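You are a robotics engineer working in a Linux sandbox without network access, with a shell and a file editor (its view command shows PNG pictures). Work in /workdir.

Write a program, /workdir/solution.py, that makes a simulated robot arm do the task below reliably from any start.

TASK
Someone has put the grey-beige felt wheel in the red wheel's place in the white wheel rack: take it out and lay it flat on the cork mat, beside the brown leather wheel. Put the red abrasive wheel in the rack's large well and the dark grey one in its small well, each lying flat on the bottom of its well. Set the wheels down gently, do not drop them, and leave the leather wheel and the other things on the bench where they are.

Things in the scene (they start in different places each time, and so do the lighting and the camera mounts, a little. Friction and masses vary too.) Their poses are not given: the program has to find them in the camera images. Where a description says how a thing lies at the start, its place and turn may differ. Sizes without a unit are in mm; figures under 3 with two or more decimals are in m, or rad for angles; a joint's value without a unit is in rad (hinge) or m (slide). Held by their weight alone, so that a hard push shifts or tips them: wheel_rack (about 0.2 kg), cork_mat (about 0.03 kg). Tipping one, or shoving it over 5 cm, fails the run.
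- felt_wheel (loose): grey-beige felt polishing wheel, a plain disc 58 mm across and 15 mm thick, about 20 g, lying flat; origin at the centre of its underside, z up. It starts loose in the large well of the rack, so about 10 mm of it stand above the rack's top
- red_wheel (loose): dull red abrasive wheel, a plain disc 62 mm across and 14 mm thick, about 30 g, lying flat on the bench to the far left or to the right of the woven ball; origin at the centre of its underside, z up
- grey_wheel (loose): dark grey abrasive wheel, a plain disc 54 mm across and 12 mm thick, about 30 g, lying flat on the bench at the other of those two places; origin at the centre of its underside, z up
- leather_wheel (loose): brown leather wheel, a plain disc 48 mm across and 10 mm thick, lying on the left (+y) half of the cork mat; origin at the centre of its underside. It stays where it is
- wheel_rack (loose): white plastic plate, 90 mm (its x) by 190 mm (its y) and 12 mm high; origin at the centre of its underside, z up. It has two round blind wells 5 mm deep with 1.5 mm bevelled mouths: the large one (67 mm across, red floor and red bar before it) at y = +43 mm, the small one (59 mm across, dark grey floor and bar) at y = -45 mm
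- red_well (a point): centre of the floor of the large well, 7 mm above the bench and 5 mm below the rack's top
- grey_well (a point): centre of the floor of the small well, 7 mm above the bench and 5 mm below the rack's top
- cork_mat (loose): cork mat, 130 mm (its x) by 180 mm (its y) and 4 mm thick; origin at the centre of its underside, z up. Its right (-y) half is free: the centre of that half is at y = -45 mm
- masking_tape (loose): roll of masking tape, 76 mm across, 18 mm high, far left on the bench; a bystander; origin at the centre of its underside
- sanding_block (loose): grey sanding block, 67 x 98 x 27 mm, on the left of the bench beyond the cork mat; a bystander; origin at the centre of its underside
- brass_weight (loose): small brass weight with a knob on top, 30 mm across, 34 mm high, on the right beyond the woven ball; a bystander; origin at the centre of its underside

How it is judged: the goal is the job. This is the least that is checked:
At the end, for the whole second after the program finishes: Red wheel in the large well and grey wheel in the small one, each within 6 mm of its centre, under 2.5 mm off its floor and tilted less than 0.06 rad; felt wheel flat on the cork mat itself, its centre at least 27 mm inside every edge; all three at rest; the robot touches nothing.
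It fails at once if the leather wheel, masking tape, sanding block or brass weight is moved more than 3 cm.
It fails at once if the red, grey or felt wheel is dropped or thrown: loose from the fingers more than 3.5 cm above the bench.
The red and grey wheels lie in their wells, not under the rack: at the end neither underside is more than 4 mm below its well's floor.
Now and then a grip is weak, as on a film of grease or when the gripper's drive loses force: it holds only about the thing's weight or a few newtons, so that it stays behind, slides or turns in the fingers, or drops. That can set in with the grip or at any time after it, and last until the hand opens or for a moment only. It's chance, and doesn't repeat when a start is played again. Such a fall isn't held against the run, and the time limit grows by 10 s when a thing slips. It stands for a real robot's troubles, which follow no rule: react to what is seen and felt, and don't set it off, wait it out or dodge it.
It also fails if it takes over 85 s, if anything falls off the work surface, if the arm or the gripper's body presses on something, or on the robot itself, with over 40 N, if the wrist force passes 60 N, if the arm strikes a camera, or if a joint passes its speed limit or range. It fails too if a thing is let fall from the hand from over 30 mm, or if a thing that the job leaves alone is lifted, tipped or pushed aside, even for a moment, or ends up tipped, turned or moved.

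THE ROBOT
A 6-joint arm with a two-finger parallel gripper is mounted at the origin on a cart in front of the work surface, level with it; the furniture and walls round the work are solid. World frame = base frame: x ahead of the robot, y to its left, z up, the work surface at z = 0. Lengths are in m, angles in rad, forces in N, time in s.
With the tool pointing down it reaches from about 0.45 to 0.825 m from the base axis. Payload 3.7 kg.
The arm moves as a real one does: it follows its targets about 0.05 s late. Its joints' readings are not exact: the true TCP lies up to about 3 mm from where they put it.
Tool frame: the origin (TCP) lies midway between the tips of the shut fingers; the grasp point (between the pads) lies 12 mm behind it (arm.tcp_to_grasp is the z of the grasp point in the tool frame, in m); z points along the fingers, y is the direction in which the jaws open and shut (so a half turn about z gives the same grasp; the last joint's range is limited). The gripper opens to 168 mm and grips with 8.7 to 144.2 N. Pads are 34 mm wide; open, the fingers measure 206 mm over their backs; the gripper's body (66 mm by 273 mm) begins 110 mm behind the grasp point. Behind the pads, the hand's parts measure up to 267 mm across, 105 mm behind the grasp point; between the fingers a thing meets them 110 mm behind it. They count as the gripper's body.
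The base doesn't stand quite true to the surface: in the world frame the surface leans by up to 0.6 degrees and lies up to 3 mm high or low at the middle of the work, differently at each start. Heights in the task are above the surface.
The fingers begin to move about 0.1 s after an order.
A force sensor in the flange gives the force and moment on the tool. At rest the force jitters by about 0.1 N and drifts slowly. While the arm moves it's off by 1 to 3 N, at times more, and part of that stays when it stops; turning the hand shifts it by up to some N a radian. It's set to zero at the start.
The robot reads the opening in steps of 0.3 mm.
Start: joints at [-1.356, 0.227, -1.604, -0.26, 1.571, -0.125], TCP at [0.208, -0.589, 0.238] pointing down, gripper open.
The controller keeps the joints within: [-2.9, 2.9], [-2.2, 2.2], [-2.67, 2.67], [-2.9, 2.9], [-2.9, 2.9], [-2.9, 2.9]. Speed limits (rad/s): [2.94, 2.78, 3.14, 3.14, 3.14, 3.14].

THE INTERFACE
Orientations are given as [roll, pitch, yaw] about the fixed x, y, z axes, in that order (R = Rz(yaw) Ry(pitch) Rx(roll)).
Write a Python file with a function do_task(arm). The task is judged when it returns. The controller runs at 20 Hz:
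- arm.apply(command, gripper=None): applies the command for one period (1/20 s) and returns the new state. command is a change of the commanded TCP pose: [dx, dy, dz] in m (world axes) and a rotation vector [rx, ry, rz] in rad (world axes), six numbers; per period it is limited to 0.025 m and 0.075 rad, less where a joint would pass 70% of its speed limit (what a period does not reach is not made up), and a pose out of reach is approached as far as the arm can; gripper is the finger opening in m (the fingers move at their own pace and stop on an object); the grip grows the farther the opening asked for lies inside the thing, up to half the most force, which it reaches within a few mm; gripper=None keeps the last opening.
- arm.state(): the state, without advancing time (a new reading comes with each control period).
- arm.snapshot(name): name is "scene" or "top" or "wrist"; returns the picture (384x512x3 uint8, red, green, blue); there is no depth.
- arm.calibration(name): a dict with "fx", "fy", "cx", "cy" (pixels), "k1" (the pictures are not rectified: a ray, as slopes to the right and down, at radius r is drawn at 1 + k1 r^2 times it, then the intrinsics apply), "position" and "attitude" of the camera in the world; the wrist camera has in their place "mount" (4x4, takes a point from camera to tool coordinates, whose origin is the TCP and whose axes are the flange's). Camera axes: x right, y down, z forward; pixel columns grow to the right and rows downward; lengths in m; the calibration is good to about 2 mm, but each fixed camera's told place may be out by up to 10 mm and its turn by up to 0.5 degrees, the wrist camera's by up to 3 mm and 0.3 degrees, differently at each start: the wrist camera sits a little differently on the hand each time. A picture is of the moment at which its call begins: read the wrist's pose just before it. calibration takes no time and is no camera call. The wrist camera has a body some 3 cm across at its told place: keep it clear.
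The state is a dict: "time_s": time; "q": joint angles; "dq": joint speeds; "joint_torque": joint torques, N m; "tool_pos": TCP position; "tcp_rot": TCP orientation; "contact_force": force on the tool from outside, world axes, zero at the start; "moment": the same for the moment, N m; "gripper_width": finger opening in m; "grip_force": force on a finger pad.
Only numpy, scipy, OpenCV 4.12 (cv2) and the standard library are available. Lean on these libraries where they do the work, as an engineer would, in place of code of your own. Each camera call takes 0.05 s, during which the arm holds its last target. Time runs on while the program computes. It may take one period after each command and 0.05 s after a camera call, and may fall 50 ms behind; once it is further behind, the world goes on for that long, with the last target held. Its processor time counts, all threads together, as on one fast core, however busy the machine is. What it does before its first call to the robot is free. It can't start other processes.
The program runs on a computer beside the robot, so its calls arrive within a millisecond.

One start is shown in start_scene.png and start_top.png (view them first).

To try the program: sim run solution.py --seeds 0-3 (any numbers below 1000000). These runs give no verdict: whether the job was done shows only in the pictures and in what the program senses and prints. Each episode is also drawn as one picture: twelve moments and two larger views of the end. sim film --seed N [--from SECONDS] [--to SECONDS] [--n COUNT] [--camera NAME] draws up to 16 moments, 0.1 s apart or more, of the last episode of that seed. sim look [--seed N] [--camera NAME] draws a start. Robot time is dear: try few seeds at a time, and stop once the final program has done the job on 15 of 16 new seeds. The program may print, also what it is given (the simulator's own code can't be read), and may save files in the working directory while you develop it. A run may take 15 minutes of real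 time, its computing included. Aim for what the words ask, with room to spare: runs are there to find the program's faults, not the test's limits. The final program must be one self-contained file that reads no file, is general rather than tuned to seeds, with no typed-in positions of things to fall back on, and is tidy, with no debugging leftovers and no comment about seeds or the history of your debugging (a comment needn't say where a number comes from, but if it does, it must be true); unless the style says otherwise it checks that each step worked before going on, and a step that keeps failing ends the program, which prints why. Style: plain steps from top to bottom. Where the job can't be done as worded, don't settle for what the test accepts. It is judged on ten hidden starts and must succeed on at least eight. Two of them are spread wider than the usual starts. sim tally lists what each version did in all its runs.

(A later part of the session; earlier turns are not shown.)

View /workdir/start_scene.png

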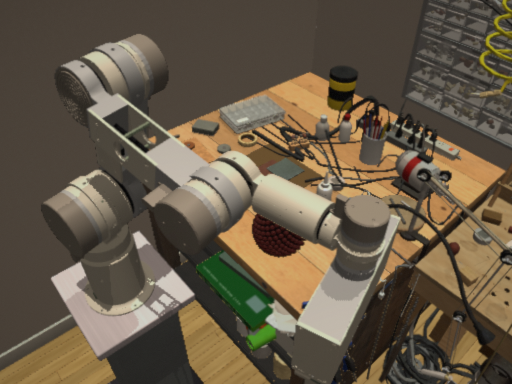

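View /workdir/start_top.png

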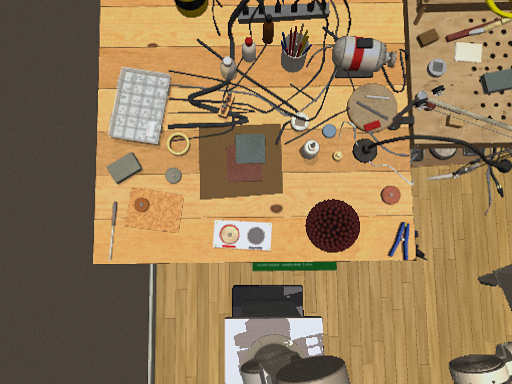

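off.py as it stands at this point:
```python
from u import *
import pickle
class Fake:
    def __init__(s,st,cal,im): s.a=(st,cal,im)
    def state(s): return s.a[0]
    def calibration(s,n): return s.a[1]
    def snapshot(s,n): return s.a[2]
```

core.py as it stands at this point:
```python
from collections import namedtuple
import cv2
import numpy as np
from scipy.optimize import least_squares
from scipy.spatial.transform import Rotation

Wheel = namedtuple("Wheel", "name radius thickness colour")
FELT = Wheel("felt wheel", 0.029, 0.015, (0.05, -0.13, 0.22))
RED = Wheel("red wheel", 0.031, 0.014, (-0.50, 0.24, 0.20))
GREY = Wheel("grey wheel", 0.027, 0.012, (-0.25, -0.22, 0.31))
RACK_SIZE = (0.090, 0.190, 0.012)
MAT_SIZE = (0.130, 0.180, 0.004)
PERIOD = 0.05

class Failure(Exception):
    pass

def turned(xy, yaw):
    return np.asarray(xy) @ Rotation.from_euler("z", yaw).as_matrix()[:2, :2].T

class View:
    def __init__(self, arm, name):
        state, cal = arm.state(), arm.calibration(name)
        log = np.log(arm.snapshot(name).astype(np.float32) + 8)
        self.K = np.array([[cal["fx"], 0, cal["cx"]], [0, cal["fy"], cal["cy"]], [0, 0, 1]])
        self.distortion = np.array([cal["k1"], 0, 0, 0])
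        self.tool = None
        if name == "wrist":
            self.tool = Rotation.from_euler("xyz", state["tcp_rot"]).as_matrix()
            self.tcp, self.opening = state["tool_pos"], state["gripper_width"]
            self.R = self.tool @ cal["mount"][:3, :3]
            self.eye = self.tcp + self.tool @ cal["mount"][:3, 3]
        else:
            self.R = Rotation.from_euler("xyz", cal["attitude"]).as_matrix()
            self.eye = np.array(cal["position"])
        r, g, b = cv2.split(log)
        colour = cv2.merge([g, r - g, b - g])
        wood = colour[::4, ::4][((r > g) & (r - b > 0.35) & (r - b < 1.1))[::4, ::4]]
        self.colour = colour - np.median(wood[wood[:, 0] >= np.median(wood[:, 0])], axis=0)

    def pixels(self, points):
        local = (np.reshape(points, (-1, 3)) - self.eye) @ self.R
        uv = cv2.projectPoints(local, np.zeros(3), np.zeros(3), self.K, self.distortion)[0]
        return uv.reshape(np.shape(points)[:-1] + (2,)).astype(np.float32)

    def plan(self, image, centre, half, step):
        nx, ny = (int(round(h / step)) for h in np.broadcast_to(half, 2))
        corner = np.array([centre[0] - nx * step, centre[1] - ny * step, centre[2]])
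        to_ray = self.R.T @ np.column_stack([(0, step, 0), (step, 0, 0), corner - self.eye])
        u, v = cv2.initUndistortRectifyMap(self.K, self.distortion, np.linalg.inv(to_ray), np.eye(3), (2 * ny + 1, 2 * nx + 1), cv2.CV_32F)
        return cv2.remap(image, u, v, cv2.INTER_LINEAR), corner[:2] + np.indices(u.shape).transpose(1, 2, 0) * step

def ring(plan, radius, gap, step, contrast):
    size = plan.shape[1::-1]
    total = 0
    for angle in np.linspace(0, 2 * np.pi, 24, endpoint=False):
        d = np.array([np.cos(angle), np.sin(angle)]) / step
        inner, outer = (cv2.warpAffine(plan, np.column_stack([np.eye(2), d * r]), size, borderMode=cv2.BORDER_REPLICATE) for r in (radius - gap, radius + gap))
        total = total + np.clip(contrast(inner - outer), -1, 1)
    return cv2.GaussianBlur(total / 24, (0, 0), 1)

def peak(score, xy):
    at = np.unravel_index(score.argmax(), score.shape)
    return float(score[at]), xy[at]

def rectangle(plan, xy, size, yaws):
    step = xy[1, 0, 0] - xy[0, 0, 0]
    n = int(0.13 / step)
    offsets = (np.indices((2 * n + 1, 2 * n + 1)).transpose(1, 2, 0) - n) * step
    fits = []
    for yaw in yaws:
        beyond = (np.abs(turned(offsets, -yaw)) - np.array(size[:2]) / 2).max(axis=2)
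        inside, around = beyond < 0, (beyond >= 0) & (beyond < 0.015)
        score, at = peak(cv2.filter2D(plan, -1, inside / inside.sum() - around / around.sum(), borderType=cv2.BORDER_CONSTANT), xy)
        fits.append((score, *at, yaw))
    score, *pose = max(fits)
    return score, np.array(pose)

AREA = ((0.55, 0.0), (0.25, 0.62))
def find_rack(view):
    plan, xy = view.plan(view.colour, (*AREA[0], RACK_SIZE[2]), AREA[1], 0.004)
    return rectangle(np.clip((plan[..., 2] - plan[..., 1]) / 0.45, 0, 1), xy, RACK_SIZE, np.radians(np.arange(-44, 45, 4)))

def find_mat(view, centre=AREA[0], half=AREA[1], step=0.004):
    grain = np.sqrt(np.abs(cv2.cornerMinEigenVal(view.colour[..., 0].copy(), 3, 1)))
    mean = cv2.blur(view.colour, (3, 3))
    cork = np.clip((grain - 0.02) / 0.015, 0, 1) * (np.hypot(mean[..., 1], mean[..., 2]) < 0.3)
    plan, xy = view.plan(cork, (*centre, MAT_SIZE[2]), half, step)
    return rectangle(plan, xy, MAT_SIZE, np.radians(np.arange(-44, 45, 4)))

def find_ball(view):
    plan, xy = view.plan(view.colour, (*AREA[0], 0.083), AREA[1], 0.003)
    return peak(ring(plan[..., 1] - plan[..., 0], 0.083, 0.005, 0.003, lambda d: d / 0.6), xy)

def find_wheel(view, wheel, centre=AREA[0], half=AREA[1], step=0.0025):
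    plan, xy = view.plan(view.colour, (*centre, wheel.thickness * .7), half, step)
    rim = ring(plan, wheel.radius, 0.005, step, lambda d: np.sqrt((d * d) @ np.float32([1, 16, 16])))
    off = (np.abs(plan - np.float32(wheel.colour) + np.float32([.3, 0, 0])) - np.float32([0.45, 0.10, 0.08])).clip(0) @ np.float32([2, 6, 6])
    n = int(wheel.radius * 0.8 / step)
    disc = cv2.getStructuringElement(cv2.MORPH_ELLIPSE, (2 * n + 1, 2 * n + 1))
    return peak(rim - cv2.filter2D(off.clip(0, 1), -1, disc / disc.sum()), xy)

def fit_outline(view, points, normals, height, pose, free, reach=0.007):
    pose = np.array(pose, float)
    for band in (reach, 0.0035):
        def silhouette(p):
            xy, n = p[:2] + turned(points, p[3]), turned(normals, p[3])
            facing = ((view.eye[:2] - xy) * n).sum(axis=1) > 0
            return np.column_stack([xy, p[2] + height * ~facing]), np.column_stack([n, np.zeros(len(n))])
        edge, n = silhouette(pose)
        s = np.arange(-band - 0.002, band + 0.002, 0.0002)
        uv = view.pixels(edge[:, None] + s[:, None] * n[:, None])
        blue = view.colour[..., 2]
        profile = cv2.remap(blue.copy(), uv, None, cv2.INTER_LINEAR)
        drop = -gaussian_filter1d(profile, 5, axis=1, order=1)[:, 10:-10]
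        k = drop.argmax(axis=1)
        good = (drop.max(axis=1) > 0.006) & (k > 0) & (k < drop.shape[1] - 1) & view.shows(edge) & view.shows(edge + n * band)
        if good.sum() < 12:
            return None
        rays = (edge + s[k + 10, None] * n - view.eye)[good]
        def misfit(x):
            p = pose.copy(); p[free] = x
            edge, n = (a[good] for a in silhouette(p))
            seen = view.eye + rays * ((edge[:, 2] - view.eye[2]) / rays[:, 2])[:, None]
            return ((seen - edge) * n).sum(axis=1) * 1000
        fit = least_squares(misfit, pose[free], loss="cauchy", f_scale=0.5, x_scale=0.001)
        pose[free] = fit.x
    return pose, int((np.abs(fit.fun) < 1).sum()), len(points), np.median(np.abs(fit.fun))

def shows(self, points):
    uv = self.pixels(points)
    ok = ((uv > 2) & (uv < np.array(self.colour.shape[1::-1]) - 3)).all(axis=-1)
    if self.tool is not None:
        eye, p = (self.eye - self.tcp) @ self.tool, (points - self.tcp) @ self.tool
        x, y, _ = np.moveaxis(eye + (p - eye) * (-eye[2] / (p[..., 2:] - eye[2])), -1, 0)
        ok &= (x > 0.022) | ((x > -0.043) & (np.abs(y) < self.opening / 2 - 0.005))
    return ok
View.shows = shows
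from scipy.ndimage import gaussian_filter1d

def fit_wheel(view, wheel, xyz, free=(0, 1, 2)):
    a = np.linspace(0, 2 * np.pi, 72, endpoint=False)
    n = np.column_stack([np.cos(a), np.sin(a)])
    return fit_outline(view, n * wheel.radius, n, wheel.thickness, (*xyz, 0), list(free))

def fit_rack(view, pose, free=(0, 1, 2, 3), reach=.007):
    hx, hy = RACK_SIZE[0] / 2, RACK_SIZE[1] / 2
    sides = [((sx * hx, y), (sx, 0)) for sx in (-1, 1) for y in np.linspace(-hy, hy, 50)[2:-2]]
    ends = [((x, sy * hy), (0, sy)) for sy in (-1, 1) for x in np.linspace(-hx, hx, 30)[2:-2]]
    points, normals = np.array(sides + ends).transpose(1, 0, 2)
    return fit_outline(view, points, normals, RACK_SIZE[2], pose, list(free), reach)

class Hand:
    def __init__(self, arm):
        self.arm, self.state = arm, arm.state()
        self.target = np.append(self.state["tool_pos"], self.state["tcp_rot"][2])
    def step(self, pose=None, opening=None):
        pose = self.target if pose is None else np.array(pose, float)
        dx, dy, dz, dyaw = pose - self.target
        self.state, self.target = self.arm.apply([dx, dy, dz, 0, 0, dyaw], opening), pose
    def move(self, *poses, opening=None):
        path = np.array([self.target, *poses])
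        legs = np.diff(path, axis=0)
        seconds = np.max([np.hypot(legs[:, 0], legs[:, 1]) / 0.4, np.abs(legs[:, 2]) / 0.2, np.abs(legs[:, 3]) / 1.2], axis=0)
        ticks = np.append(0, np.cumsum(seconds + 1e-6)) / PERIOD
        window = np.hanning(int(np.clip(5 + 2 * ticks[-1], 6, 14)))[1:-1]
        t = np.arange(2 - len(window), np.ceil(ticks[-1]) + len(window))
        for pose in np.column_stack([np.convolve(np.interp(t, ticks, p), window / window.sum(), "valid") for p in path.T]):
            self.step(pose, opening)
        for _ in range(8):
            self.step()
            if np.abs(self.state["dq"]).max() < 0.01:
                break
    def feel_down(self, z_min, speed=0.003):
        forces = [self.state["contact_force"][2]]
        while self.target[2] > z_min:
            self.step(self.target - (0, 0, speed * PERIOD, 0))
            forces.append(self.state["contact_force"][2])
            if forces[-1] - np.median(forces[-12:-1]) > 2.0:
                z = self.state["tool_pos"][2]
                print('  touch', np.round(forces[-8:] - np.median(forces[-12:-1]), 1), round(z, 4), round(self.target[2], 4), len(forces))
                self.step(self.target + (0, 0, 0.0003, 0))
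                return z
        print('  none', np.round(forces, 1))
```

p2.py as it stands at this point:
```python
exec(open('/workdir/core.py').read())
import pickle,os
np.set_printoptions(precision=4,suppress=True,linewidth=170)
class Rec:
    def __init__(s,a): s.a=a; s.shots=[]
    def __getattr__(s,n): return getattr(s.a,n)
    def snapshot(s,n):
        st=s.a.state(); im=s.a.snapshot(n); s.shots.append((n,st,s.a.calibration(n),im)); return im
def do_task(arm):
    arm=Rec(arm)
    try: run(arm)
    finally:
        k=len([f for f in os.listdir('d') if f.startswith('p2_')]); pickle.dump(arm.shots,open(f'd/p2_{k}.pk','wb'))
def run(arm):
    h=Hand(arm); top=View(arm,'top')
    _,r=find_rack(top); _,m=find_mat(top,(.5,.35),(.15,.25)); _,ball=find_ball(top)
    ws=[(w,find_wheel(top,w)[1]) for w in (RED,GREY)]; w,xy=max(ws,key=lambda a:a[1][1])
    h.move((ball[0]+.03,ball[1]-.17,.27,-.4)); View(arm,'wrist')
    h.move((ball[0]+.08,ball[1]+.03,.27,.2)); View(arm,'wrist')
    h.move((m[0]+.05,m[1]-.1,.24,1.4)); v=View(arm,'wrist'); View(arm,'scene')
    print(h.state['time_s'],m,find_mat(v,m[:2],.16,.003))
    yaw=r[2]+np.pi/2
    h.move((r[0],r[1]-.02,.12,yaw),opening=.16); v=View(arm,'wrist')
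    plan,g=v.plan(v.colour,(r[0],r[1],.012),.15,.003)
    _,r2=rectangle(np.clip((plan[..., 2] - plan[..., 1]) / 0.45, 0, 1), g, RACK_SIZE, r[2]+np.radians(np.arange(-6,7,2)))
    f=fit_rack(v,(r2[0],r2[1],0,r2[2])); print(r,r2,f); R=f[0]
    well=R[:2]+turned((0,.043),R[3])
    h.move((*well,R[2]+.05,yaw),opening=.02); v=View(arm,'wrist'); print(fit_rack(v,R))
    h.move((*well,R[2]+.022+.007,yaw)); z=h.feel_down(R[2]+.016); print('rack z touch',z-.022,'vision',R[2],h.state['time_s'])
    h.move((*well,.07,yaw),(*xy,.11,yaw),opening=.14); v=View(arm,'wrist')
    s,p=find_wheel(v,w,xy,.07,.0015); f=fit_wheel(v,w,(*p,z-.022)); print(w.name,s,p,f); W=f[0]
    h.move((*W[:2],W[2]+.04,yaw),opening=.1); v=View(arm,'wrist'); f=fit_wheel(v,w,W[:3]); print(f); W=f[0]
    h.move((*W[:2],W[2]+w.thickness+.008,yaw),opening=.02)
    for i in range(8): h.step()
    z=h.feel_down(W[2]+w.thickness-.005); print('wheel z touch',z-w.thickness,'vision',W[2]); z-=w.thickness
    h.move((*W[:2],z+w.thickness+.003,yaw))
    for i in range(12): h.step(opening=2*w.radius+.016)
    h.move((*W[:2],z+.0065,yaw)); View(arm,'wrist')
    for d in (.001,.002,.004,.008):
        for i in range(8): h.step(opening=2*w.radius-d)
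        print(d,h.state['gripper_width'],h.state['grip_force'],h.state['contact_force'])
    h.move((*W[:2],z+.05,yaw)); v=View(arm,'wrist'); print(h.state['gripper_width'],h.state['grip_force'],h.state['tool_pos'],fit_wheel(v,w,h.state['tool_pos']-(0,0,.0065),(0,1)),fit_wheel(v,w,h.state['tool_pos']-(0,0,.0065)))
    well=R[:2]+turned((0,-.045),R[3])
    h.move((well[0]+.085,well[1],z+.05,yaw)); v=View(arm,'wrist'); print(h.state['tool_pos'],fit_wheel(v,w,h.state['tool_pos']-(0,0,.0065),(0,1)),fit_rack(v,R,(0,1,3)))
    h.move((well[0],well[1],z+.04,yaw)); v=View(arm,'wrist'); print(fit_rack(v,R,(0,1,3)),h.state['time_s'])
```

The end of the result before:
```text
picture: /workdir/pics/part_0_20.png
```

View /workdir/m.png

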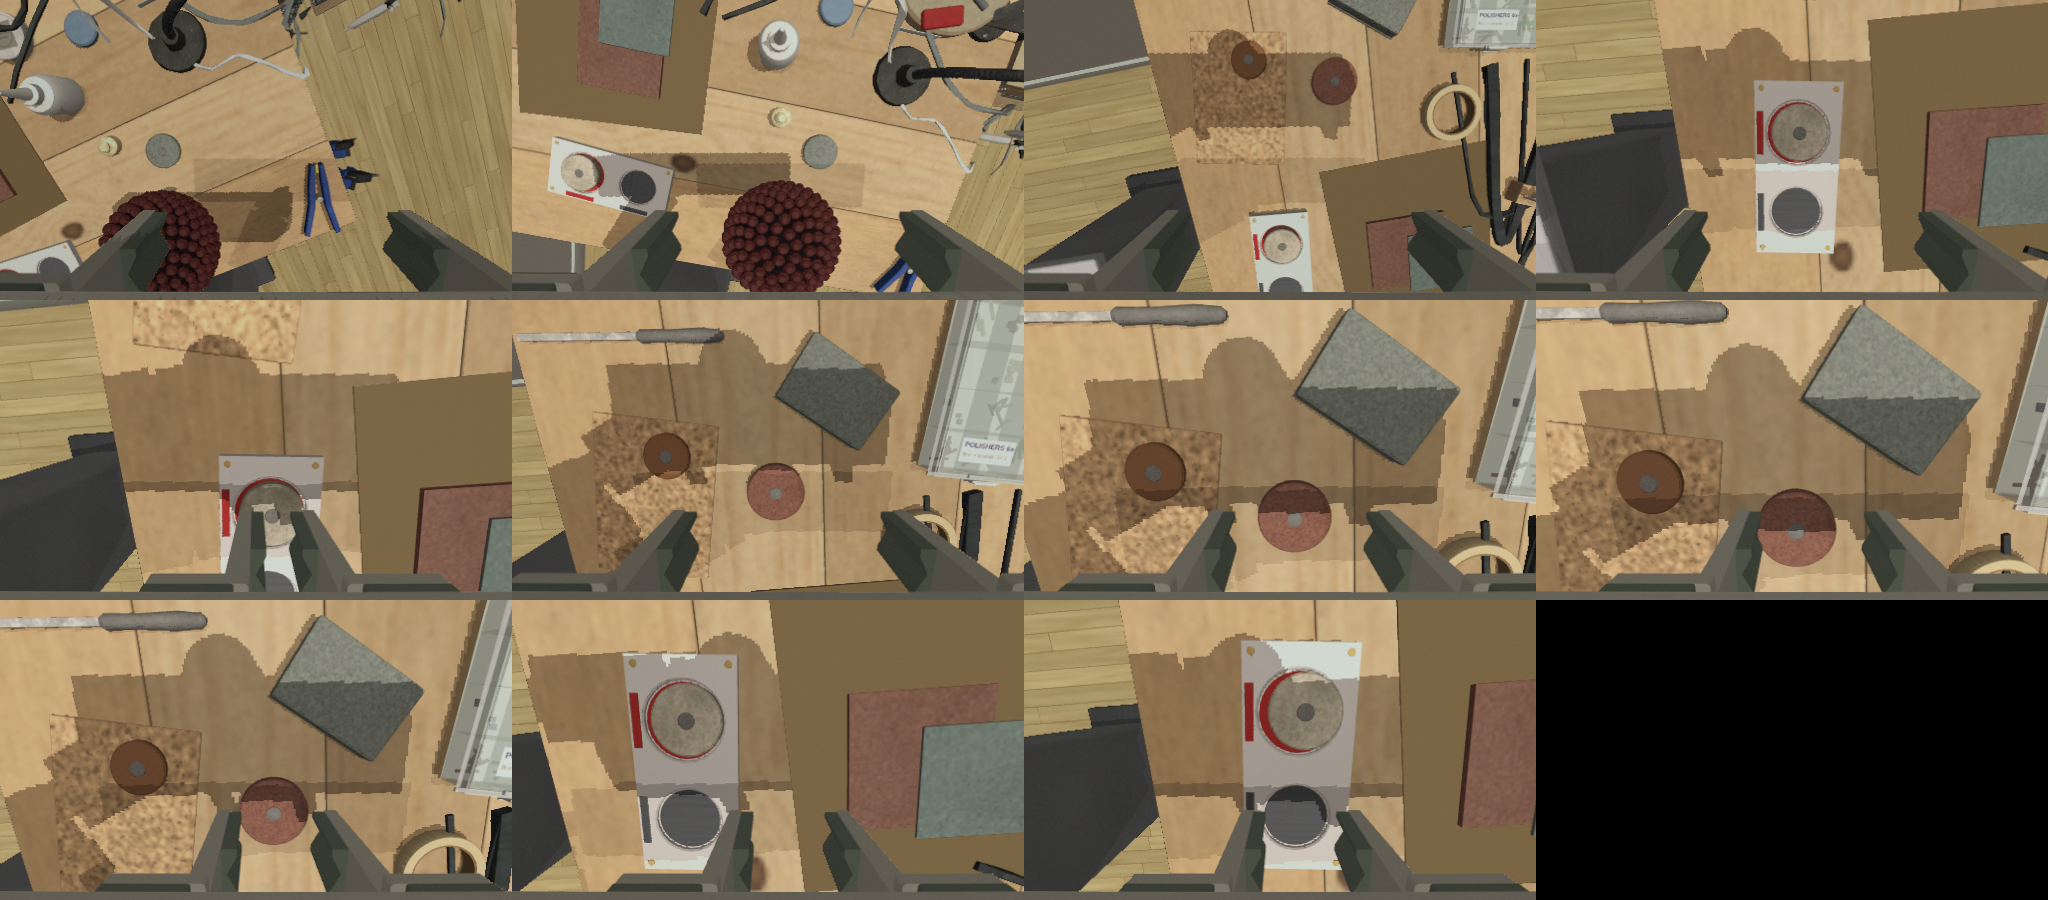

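```bash
cd /workdir; python3 - <<'E'
s=open('core.py').read()
s=s.replace('''        blue = view.colour[..., 2]
        profile = cv2.remap(blue.copy(), uv, None, cv2.INTER_LINEAR)
''','''        blue = np.exp(view.colour[..., 0]) * np.expm1(view.colour[..., 2])
        profile = cv2.remap(blue, uv, None, cv2.INTER_LINEAR)
''').replace("drop.max(axis=1) > 0.006","drop.max(axis=1) > 0.002")
open('core.py','w').write(s)
E
cat > t6.py <<'E'
from off import *
from core import *
def V(s): return View(Fake(*s[1:]),s[0])
def hub(v,c,z):
    plan,xy=v.plan(v.colour,(*c,z),.016,.0004)
    plan=cv2.GaussianBlur(plan,(0,0),1.2)
    sc=ring(plan,.0062,.0012,.0004,lambda d:np.sqrt((d*d)@np.float32([1,4,4]))/.5)
    return peak(sc,xy),plan
crops=[]
for k,(R,zr,w,W,zw) in enumerate([((.4314,.0271,0,.0146),-.00045,GREY,(.57,.3638),None),((.4477,-.0043,0,-.107),-.0014,RED,(.5624,.3339),.0022),((.4608,.0954,0,-.085),.002,RED,(.579,.3636),.005)]):
    sh=[s for s in pickle.load(open(f'd/p2_{k}.pk','rb')) if s[0]=='wrist']
    print('seed',k,zr,zw)
    print(fit_rack(V(sh[3]),R)); print(fit_rack(V(sh[4]),R))
    rays=[]
    for i in (2,5,6):
        v=V(sh[i]); print(i,fit_wheel(v,w,(*W,0))); (sc,p),plan=hub(v,W,w.thickness+.003); print('   hub',sc,p); d=np.r_[p,w.thickness+.003]-v.eye; rays.append((v.eye,d/np.linalg.norm(d)))
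        crops.append(cv2.resize(np.clip(128+(plan-np.median(plan,(0,1)))*[200,600,600],0,255).astype(np.uint8),None,fx=2,fy=2))
    print(tri(rays[0],rays[2]),tri(rays[1],rays[2]),w.thickness)
    if k==1:
        for i in (7,8,9,10):
            v=V(sh[i]); print(v.tcp,fit_wheel(v,w,v.tcp-(0,0,.0065)),hub(v,v.tcp[:2],v.tcp[2]+.0075)[0])
cv2.imwrite('m.png',np.hstack(crops))
sh=[s for s in pickle.load(open(f'd/p2_1.pk','rb')) if s[0]=='wrist']; s0=[s for s in pickle.load(open(f'd/p2_0.pk','rb')) if s[0]=='wrist']
cv2.imwrite('m2.png',np.hstack([cv2.resize(a[3][165:295,200:340,::-1],None,fx=6,fy=6,interpolation=cv2.INTER_NEAREST) for a in (sh[8],s0[6])]))
E
python3 t6.py
```

View /workdir/m.png

View /workdir/m2.png

```text
seed 0 -0.00045 None
(array([0.4313, 0.0269, 0.0037, 0.015 ]), 144, 144, np.float64(0.10390774684374432))
(array([0.433 , 0.0264, 0.003 , 0.0272]), 45, 144, np.float64(0.26706887933428897))
2 (array([ 0.57  ,  0.3654, -0.012 ,  0.    ]), 72, 72, np.float64(0.17480455803780992))
   hub 0.18649578094482422 [0.5672 0.365 ]
5 (array([ 0.5695,  0.3625, -0.0072,  0.    ]), 63, 72, np.float64(0.17488464880090018))
   hub 0.2371661365032196 [0.5696 0.3666]
6 (array([ 0.5701,  0.3632, -0.0047,  0.    ]), 62, 72, np.float64(0.23687243112782147))
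   hub 0.23509331047534943 [0.5704 0.3674]
(array([0.5698, 0.3652, 0.0079]), np.float64(0.002281393708176146)) (array([0.5704, 0.3648, 0.0079]), np.float64(0.0008673559250933104)) 0.012
seed 1 -0.0014 0.0022
(array([ 0.4477, -0.0044, -0.0008, -0.1073]), 144, 144, np.float64(0.12739174694194608))
(array([ 0.4481, -0.0054,  0.0001, -0.107 ]), 45, 144, np.float64(0.12836729236528668))
2 (array([ 0.5642,  0.3347, -0.0122,  0.    ]), 67, 72, np.float64(0.12513521460600333))
   hub 0.9769806861877441 [0.5616 0.3359]
5 (array([ 0.5624,  0.3336, -0.0087,  0.    ]), 64, 72, np.float64(0.19073302139007264))
   hub 0.9831351041793823 [0.5624 0.3367]
6 (array([ 0.5629,  0.3339, -0.0063,  0.    ]), 68, 72, np.float64(0.1439863473579607))
   hub 0.9805203676223755 [0.5628 0.3371]
(array([0.5627, 0.3354, 0.0123]), np.float64(0.00038982287655287977)) (array([0.5626, 0.3356, 0.013 ]), np.float64(0.000409038215894802)) 0.014
[0.5614 0.3335 0.0059] (array([ 0.559 ,  0.3353, -0.0054,  0.    ]), 54, 72, np.float64(0.2929460862351304)) (0.9708822965621948, array([0.559 , 0.3371]))
[0.5625 0.3338 0.0517] (array([0.5646, 0.3338, 0.0362, 0.    ]), 40, 72, np.float64(0.16236905687990724)) (0.9814354181289673, array([0.5645, 0.3374]))
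[ 0.5279 -0.0479  0.0528] (array([ 0.5299, -0.0477,  0.0374,  0.    ]), 38, 72, np.float64(0.2090479135181122)) (0.9817072153091431, array([ 0.5299, -0.0443]))
[ 0.4424 -0.0486  0.0417] (array([0.4439, 0.0144, 0.1416, 0.    ]), 11, 72, np.float64(0.3769393584487128)) (0.9820536375045776, array([ 0.4444, -0.045 ]))
seed 2 0.002 0.005
(array([ 0.4608,  0.0953,  0.0025, -0.0849]), 144, 144, np.float64(0.1255377283418973))
(array([ 0.461 ,  0.0947,  0.0038, -0.0878]), 45, 144, np.float64(0.09507458127216749))
2 (array([ 0.5808,  0.3662, -0.009 ,  0.    ]), 68, 72, np.float64(0.26411442617110326))
   hub 0.9722825884819031 [0.5786 0.3656]
5 (array([ 0.5793,  0.363 , -0.0051,  0.    ]), 71, 72, np.float64(0.1469880463568664))
   hub 0.9739770889282227 [0.579  0.3652]
6 (array([ 0.5796,  0.3637, -0.0021,  0.    ]), 70, 72, np.float64(0.1557118469703732))
   hub 0.9809837937355042 [0.5794 0.3652]
(array([0.579 , 0.3654, 0.0172]), np.float64(0.0008769765361843305)) (array([0.5792, 0.3655, 0.0179]), np.float64(0.00039210810004151094)) 0.014
```

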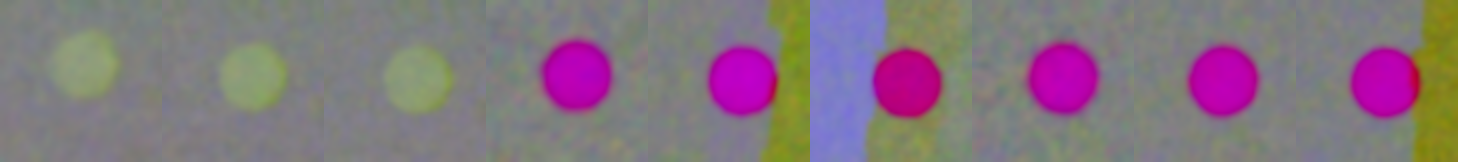

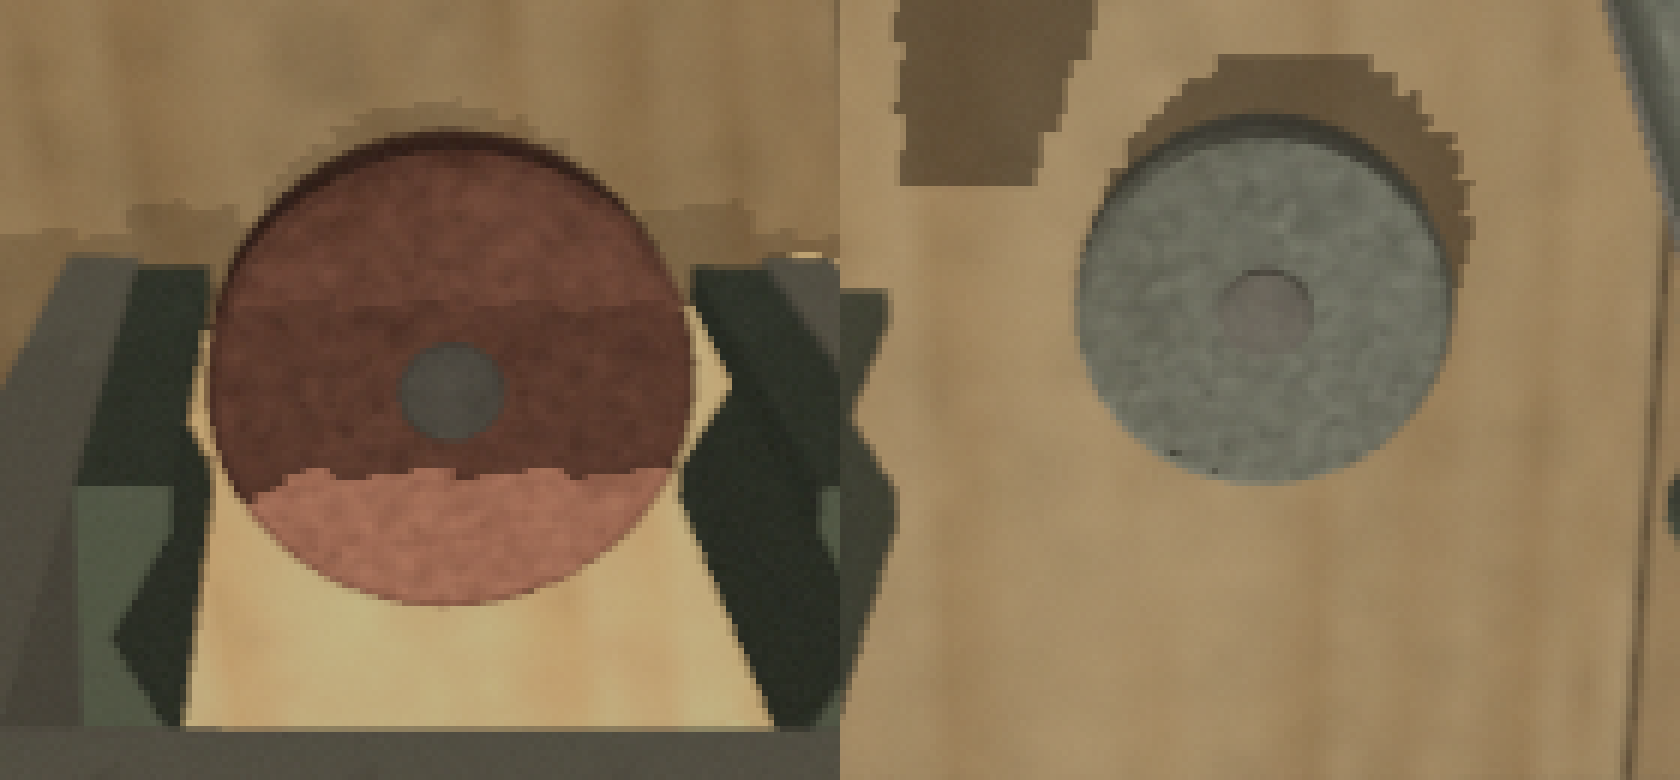

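```bash
cd /workdir; cat > t7.py <<'E'
from off import *
from core import *
def V(s): return View(Fake(*s[1:]),s[0])
rows=[];hull=[]
for k in range(3):
    al=pickle.load(open(f'd/p2_{k}.pk','rb')); sh=[s for s in al if s[0]=='wrist']
    row=[]
    for i in (0,1,2,5):
        v=V(sh[i]); c=cv2.GaussianBlur(v.colour,(0,0),1)
        q=np.clip(128+c*[100,200,200],0,255).astype(np.uint8)
        res=(q.astype(np.float32)-cv2.medianBlur(q,41))/[100,200,200]
        m=np.max([(c[...,2]-.1)/.1,(c[...,1]-.22)/.1,(-res[...,1]-.03)/.04,(np.abs(res[...,2])-.04)/.05],0).clip(0,1)
        row.append(np.dstack([m*255]*3).astype(np.uint8)[:300])
    rows.append(np.hstack(row))
    views=[V(al[0]),V(sh[0]),V(sh[1])]
    X,Y=np.meshgrid(np.arange(.85,.3,-.002),np.arange(.1,-.6,-.002),indexing='ij')
    hs=[]
    for z in (.125,.165,.205):
        P=np.dstack([X,Y,X*0+z]); best=0
        for v in views:
            c=cv2.GaussianBlur(v.colour,(0,0),.7)
            wood=((c[...,2]<.15)&(c[...,1]<.25)&(c[...,0]>-1.1)).astype(np.uint8)
            d=cv2.distanceTransform(wood,cv2.DIST_L2,3)
            cl=cv2.remap(d,v.pixels(P),None,cv2.INTER_LINEAR)*np.linalg.norm(P-v.eye,axis=-1)/v.K[0,0]*v.shows(P)
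            best=np.maximum(best,cl)
        hs.append(np.clip(best/.02*255,0,255).astype(np.uint8))
    hull.append(np.hstack(hs))
cv2.imwrite('m.png',np.vstack(rows));cv2.imwrite('m2.png',np.vstack(hull))
E
python3 t7.py
```

View /workdir/m.png

View /workdir/m2.png

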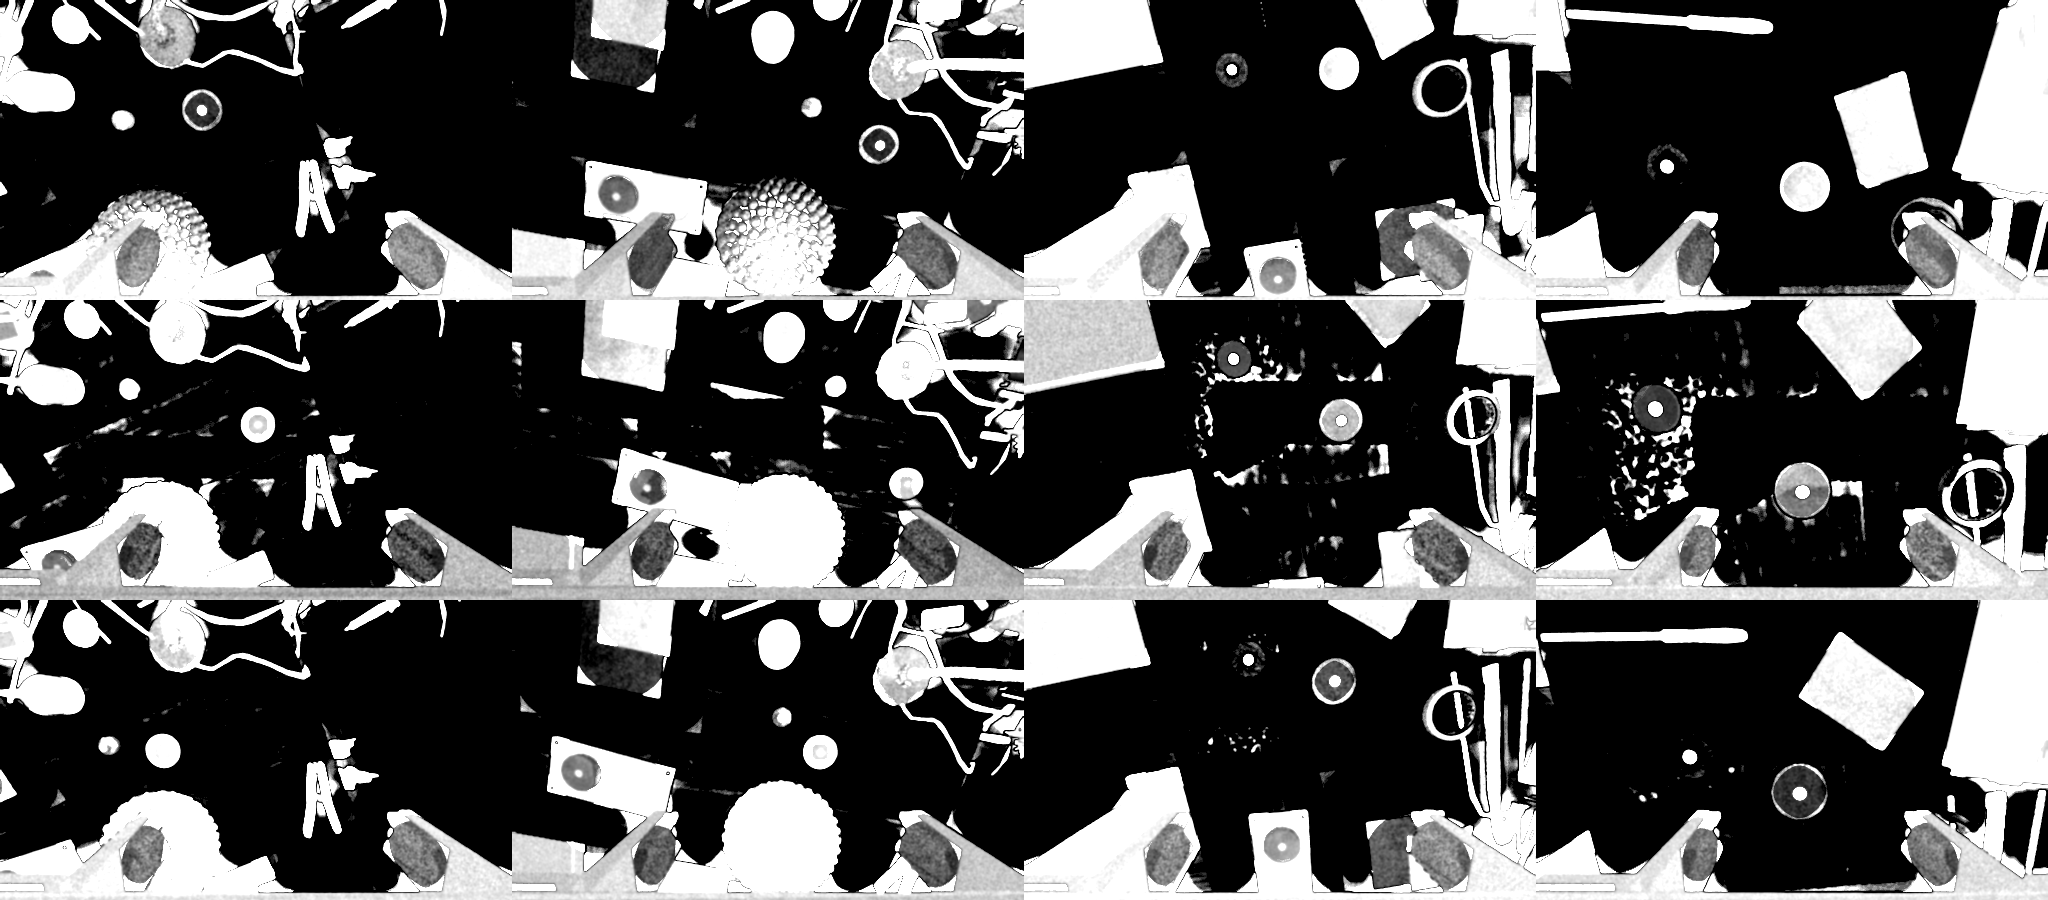

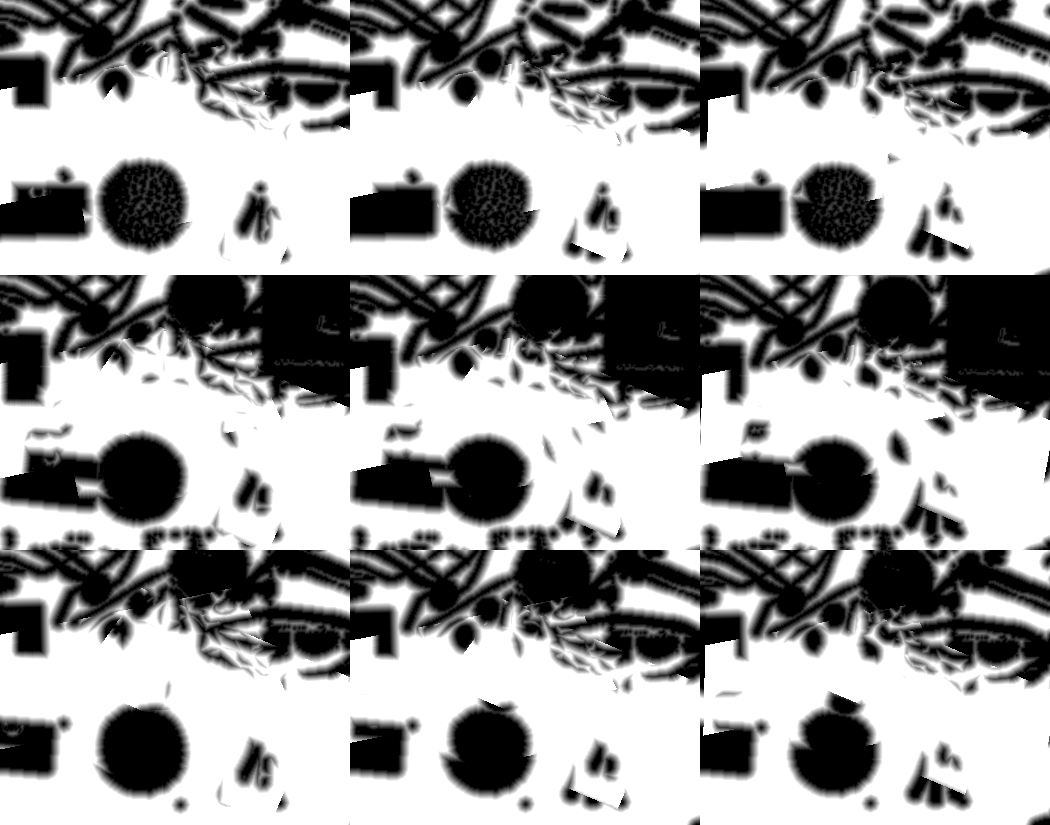

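```bash
cd /workdir; cat > t8.py <<'E'
from off import *
from core import *
def V(s): return View(Fake(*s[1:]),s[0])
def hub(v,c,z):
    plan,xy=v.plan(v.colour,(*c,z),.016,.0004)
    sc=ring(cv2.GaussianBlur(plan,(0,0),1.2),.0062,.0012,.0004,lambda d:np.sqrt((d*d)@np.float32([0,4,4]))/.5)
    _,p=peak(sc,xy); r=np.linalg.norm(xy-p,axis=-1)
    return p,np.median(plan[r<.0045],0)-np.median(plan[(r>.008)&(r<.012)],0),np.median(plan[(r>.008)&(r<.012)],0)
def lamp(v):
    plan,xy=v.plan(v.colour,(.55,0,.008),(.25,.62),.003)
    return peak(ring(plan[...,2]-plan[...,0],.04,.006,.003,lambda d:d/.8),xy)
for k,R in enumerate([(.4314,.0271,0,.0146),(.4477,-.0043,0,-.107),(.4608,.0954,0,-.085)]):
    al=pickle.load(open(f'd/p2_{k}.pk','rb')); sh=[s for s in al if s[0]=='wrist']; top=V(al[0])
    f=fit_rack(top,R,(0,1,3),.012); r=find_rack(top)[1]; print('seed',k,'rack top',r,f,'shift',R[:2]-f[0][:2])
    print(' ball',find_ball(top)[1]+R[:2]-f[0][:2],find_ball(V(sh[0])),find_ball(V(sh[1])))
    print(' lamp',lamp(top)[1]+R[:2]-f[0][:2],lamp(V(sh[0])),lamp(V(sh[1])))
    for w,ii in ((FELT,(1,3)),(RED,(0,1,2,5)),(GREY,(0,1,2,5))):
        for i in ii:
            v=V(sh[i]); s,p=find_wheel(v,w); print('  ',w.name,i,round(s,2),p,*hub(v,p,w.thickness))
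    sc=V([s for s in al if s[0]=='scene'][0]); print(' scene',find_wheel(sc,RED),find_wheel(sc,GREY))
for s in range(48):
    v=View(Fake(None,T,cv2.imread(f'tops/{s}.png')[:,:,::-1]),'top'); a=lamp(v); print(s,round(a[0],2),a[1]-find_ball(v)[1],end=' | ')
E
python3 t8.py
```

```text
seed 0 rack top [0.43 0.02 0.  ] (array([0.4299, 0.0165, 0.    , 0.0096]), 79, 144, np.float64(0.8081703947144434)) shift [0.0015 0.0106]
 ball [ 0.4435 -0.1874] (0.6339842081069946, array([ 0.442, -0.183])) (0.6259233951568604, array([ 0.439, -0.183]))
 lamp [ 0.7015 -0.3194] (0.7263355255126953, array([ 0.697, -0.315])) (0.7709010243415833, array([ 0.697, -0.318]))
   felt wheel 1 0.7 [ 0.7075 -0.1275] [ 0.7091 -0.1183] [-0.1489 -0.0001 -0.003 ] [-0.031  -0.1383  0.2155]
   felt wheel 3 0.67 [ 0.4325 -0.02  ] [ 0.4389 -0.0148] [-0.0046 -0.0025 -0.0015] [-0.4325 -0.1901  0.2514]
   red wheel 0 0.73 [ 0.5875 -0.3175] [ 0.5879 -0.3179] [ 0.1773 -0.2887  0.1004] [-0.4134  0.1633  0.1208]
   red wheel 1 0.76 [ 0.5875 -0.3225] [ 0.5875 -0.3221] [ 0.1975 -0.316   0.0976] [-0.4548  0.1882  0.1168]
   red wheel 2 0.56 [0.6275 0.12  ] [0.6195 0.114 ] [-0.0208  0.0005  0.0043] [-0.5498  0.1841  0.1346]
   red wheel 5 -0.29 [0.57   0.3675] [0.5692 0.3655] [-0.0617  0.05    0.0202] [-0.1876 -0.1808  0.1974]
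   grey wheel 0 0.87 [ 0.7675 -0.195 ] [ 0.7711 -0.2038] [-0.0044 -0.0024  0.0005] [-0.1844 -0.2931  0.3791]
   grey wheel 1 0.5 [ 0.43   -0.0175] [ 0.4452 -0.0159] [-0.0055  0.002   0.0005] [-0.4573 -0.1648  0.2191]
   grey wheel 2 0.76 [0.5675 0.365 ] [0.5675 0.365 ] [-0.0348  0.048   0.0277] [-0.1963 -0.1878  0.2046]
   grey wheel 5 0.7 [0.57  0.365] [0.5692 0.365 ] [-0.0608  0.0499  0.0203] [-0.1877 -0.1807  0.1973]
 scene (0.7427291870117188, array([ 0.5975, -0.325 ])) (0.8397048115730286, array([0.5775, 0.36  ]))
seed 1 rack top [ 0.446  -0.008  -0.1396] (array([ 0.4462, -0.0064,  0.    , -0.1143]), 104, 144, np.float64(0.6625345982698494)) shift [0.0015 0.0021]
 ball [ 0.4435 -0.1839] (0.6985803842544556, array([ 0.448, -0.189])) (0.786541759967804, array([ 0.442, -0.186]))
 lamp [ 0.6955 -0.3129] (0.8960314989089966, array([ 0.697, -0.321])) (0.8464910984039307, array([ 0.7  , -0.315]))
   felt wheel 1 0.9 [ 0.7075 -0.13  ] [ 0.7135 -0.1324] [-0.6137  0.0879 -0.0699] [ 0.14   -0.1575  0.2717]
   felt wheel 3 0.71 [ 0.4425 -0.05  ] [ 0.4541 -0.048 ] [-0.0006  0.0009  0.0002] [-0.5675 -0.0783  0.2687]
   red wheel 0 -0.12 [ 0.3625 -0.1375] [ 0.3697 -0.1427] [-0.3891 -0.0751  0.0144] [-1.5963  0.4823  0.2561]
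   red wheel 1 0.56 [0.63  0.055] [0.6232 0.0602] [ 0.004  -0.0008 -0.0002] [-0.6288  0.1639  0.2029]
   red wheel 2 0.82 [0.5625 0.335 ] [0.5621 0.3358] [ 0.2895 -0.3403  0.0984] [-0.8297  0.2927  0.1135]
   red wheel 5 0.84 [0.5625 0.335 ] [0.5625 0.3358] [ 0.3362 -0.3241  0.1048] [-0.4457  0.2676  0.1201]
   grey wheel 0 0.82 [ 0.7675 -0.2025] [ 0.7835 -0.2109] [ 0.0001  0.0031 -0.0008] [-0.1065 -0.2078  0.3502]
   grey wheel 1 0.63 [0.685 0.1  ] [0.6922 0.0944] [0.0165 0.0013 0.0023] [-0.3798 -0.219   0.2744]
   grey wheel 2 0.27 [0.7525 0.4025] [0.7461 0.3965] [-0.1576  0.0008 -0.0161] [-0.0708 -0.1132  0.2671]
   grey wheel 5 0.33 [0.755 0.4  ] [0.739  0.3976] [ 0.0075 -0.0028  0.0009] [-0.2763 -0.1173  0.2622]
 scene (0.78395676612854, array([0.555, 0.33 ])) (0.9089481234550476, array([ 0.53  , -0.3775]))
seed 2 rack top [ 0.466   0.092  -0.0698] (array([ 0.4644,  0.0908,  0.    , -0.0824]), 107, 144, np.float64(0.6696336213883134)) shift [-0.0036  0.0046]
 ball [ 0.4474 -0.1874] (0.723642885684967, array([ 0.445, -0.189])) (0.7264170050621033, array([ 0.442, -0.186]))
 lamp [ 0.7024 -0.3164] (0.7624567151069641, array([ 0.694, -0.318])) (0.7842391133308411, array([ 0.7  , -0.318]))
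   felt wheel 1 0.89 [ 0.7075 -0.1325] [ 0.7135 -0.1353] [-0.5524  0.0293 -0.0136] [ 0.1081 -0.158   0.2263]
   felt wheel 3 0.68 [0.4575 0.05  ] [0.4735 0.0576] [-0.0013 -0.0002  0.0016] [-0.5646 -0.1486  0.3027]
   red wheel 0 -0.06 [ 0.36   -0.1425] [ 0.348  -0.1585] [-0.545  -0.3761  0.1509] [-1.5286  0.4796  0.2345]
   red wheel 1 0.5 [0.6275 0.055 ] [0.6255 0.0542] [ 0.0226 -0.0004  0.0043] [-0.5774  0.1366  0.1206]
   red wheel 2 0.85 [0.58  0.365] [0.5792 0.3658] [ 0.2684 -0.3416  0.1042] [-0.8402  0.2166  0.1336]
   red wheel 5 0.81 [0.58  0.365] [0.5792 0.3646] [ 0.2563 -0.3296  0.1049] [-0.5348  0.2029  0.1179]
   grey wheel 0 0.86 [ 0.7675 -0.2   ] [ 0.7835 -0.1912] [0.0044 0.0025 0.0035] [-0.1548 -0.2878  0.3818]
   grey wheel 1 0.78 [0.4525 0.0475] [0.4577 0.0443] [0.0071 0.0025 0.0055] [-0.9546 -0.1617  0.2812]
   grey wheel 2 0.43 [0.66  0.435] [0.676  0.4446] [ 0.0044 -0.0035 -0.0018] [-0.2016 -0.1742  0.2043]
   grey wheel 5 0.48 [0.3125 0.3   ] [0.3077 0.2912] [-0.0039  0.0003 -0.0011] [-0.9469 -0.1549  0.2827]
 scene (0.7557237148284912, array([0.5775, 0.3675])) (0.9585912823677063, array([ 0.5675, -0.2225]))
0 0.83 [ 0.252 -0.132] | 1 0.81 [ 0.258 -0.126] | 2 0.87 [ 0.252 -0.12 ] | 3 0.84 [ 0.255 -0.126] | 4 0.86 [ 0.255 -0.123] | 5 0.89 [ 0.249 -0.123] | 6 0.86 [ 0.249 -0.135] | 7 0.85 [ 0.258 -0.123] | 8 0.9 [ 0.252 -0.12 ] | 9 0.88 [ 0.246 -0.132] | 10 0.87 [ 0.252 -0.12 ] | 11 0.83 [ 0.249 -0.132] | 12 0.9 [ 0.246 -0.135] | 13 0.78 [ 0.258 -0.129] | 14 0.79 [ 0.258 -0.123] | 15 0.85 [ 0.255 -0.132] | 16 0.9 [ 0.252 -0.126] | 17 0.78 [ 0.261 -0.126] | 18 0.86 [ 0.249 -0.126] | 19 0.86 [ 0.252 -0.123] | 20 0.72 [ 0.255 -0.123] | 21 0.88 [ 0.246 -0.132] | 22 0.89 [ 0.246 -0.129] | 23 0.87 [ 0.246 -0.132] | 24 0.84 [ 0.258 -0.135] | 25 0.84 [ 0.249 -0.129] | 26 0.84 [ 0.252 -0.129] | 27 0.88 [ 0.246 -0.132] | 28 0.84 [ 0.255 -0.123] | 29 0.85 [ 0.249 -0.129] | 30 0.85 [ 0.249 -0.132] | 31 0.87 [ 0.246 -0.126] | 32 0.88 [ 0.252 -0.123] | 33 0.88 [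 0.255 -0.129] | 34 0.82 [ 0.261 -0.123] | 35 0.82 [ 0.255 -0.129] | 36 0.86 [ 0.249 -0.126] | 37 0.89 [ 0.249 -0.132] | 38 0.83 [ 0.255 -0.135] | 39 0.86 [ 0.258 -0.129] | 40 0.83 [ 0.249 -0.141] | 41 0.63 [ 0.249 -0.129] | 42 0.85 [ 0.246 -0.135] | 43 0.89 [ 0.255 -0.123] | 44 0.84 [ 0.255 -0.126] | 45 0.86 [ 0.252 -0.123] | 46 0.87 [ 0.255 -0.129] | 47 0.8 [ 0.261 -0.126] |
```

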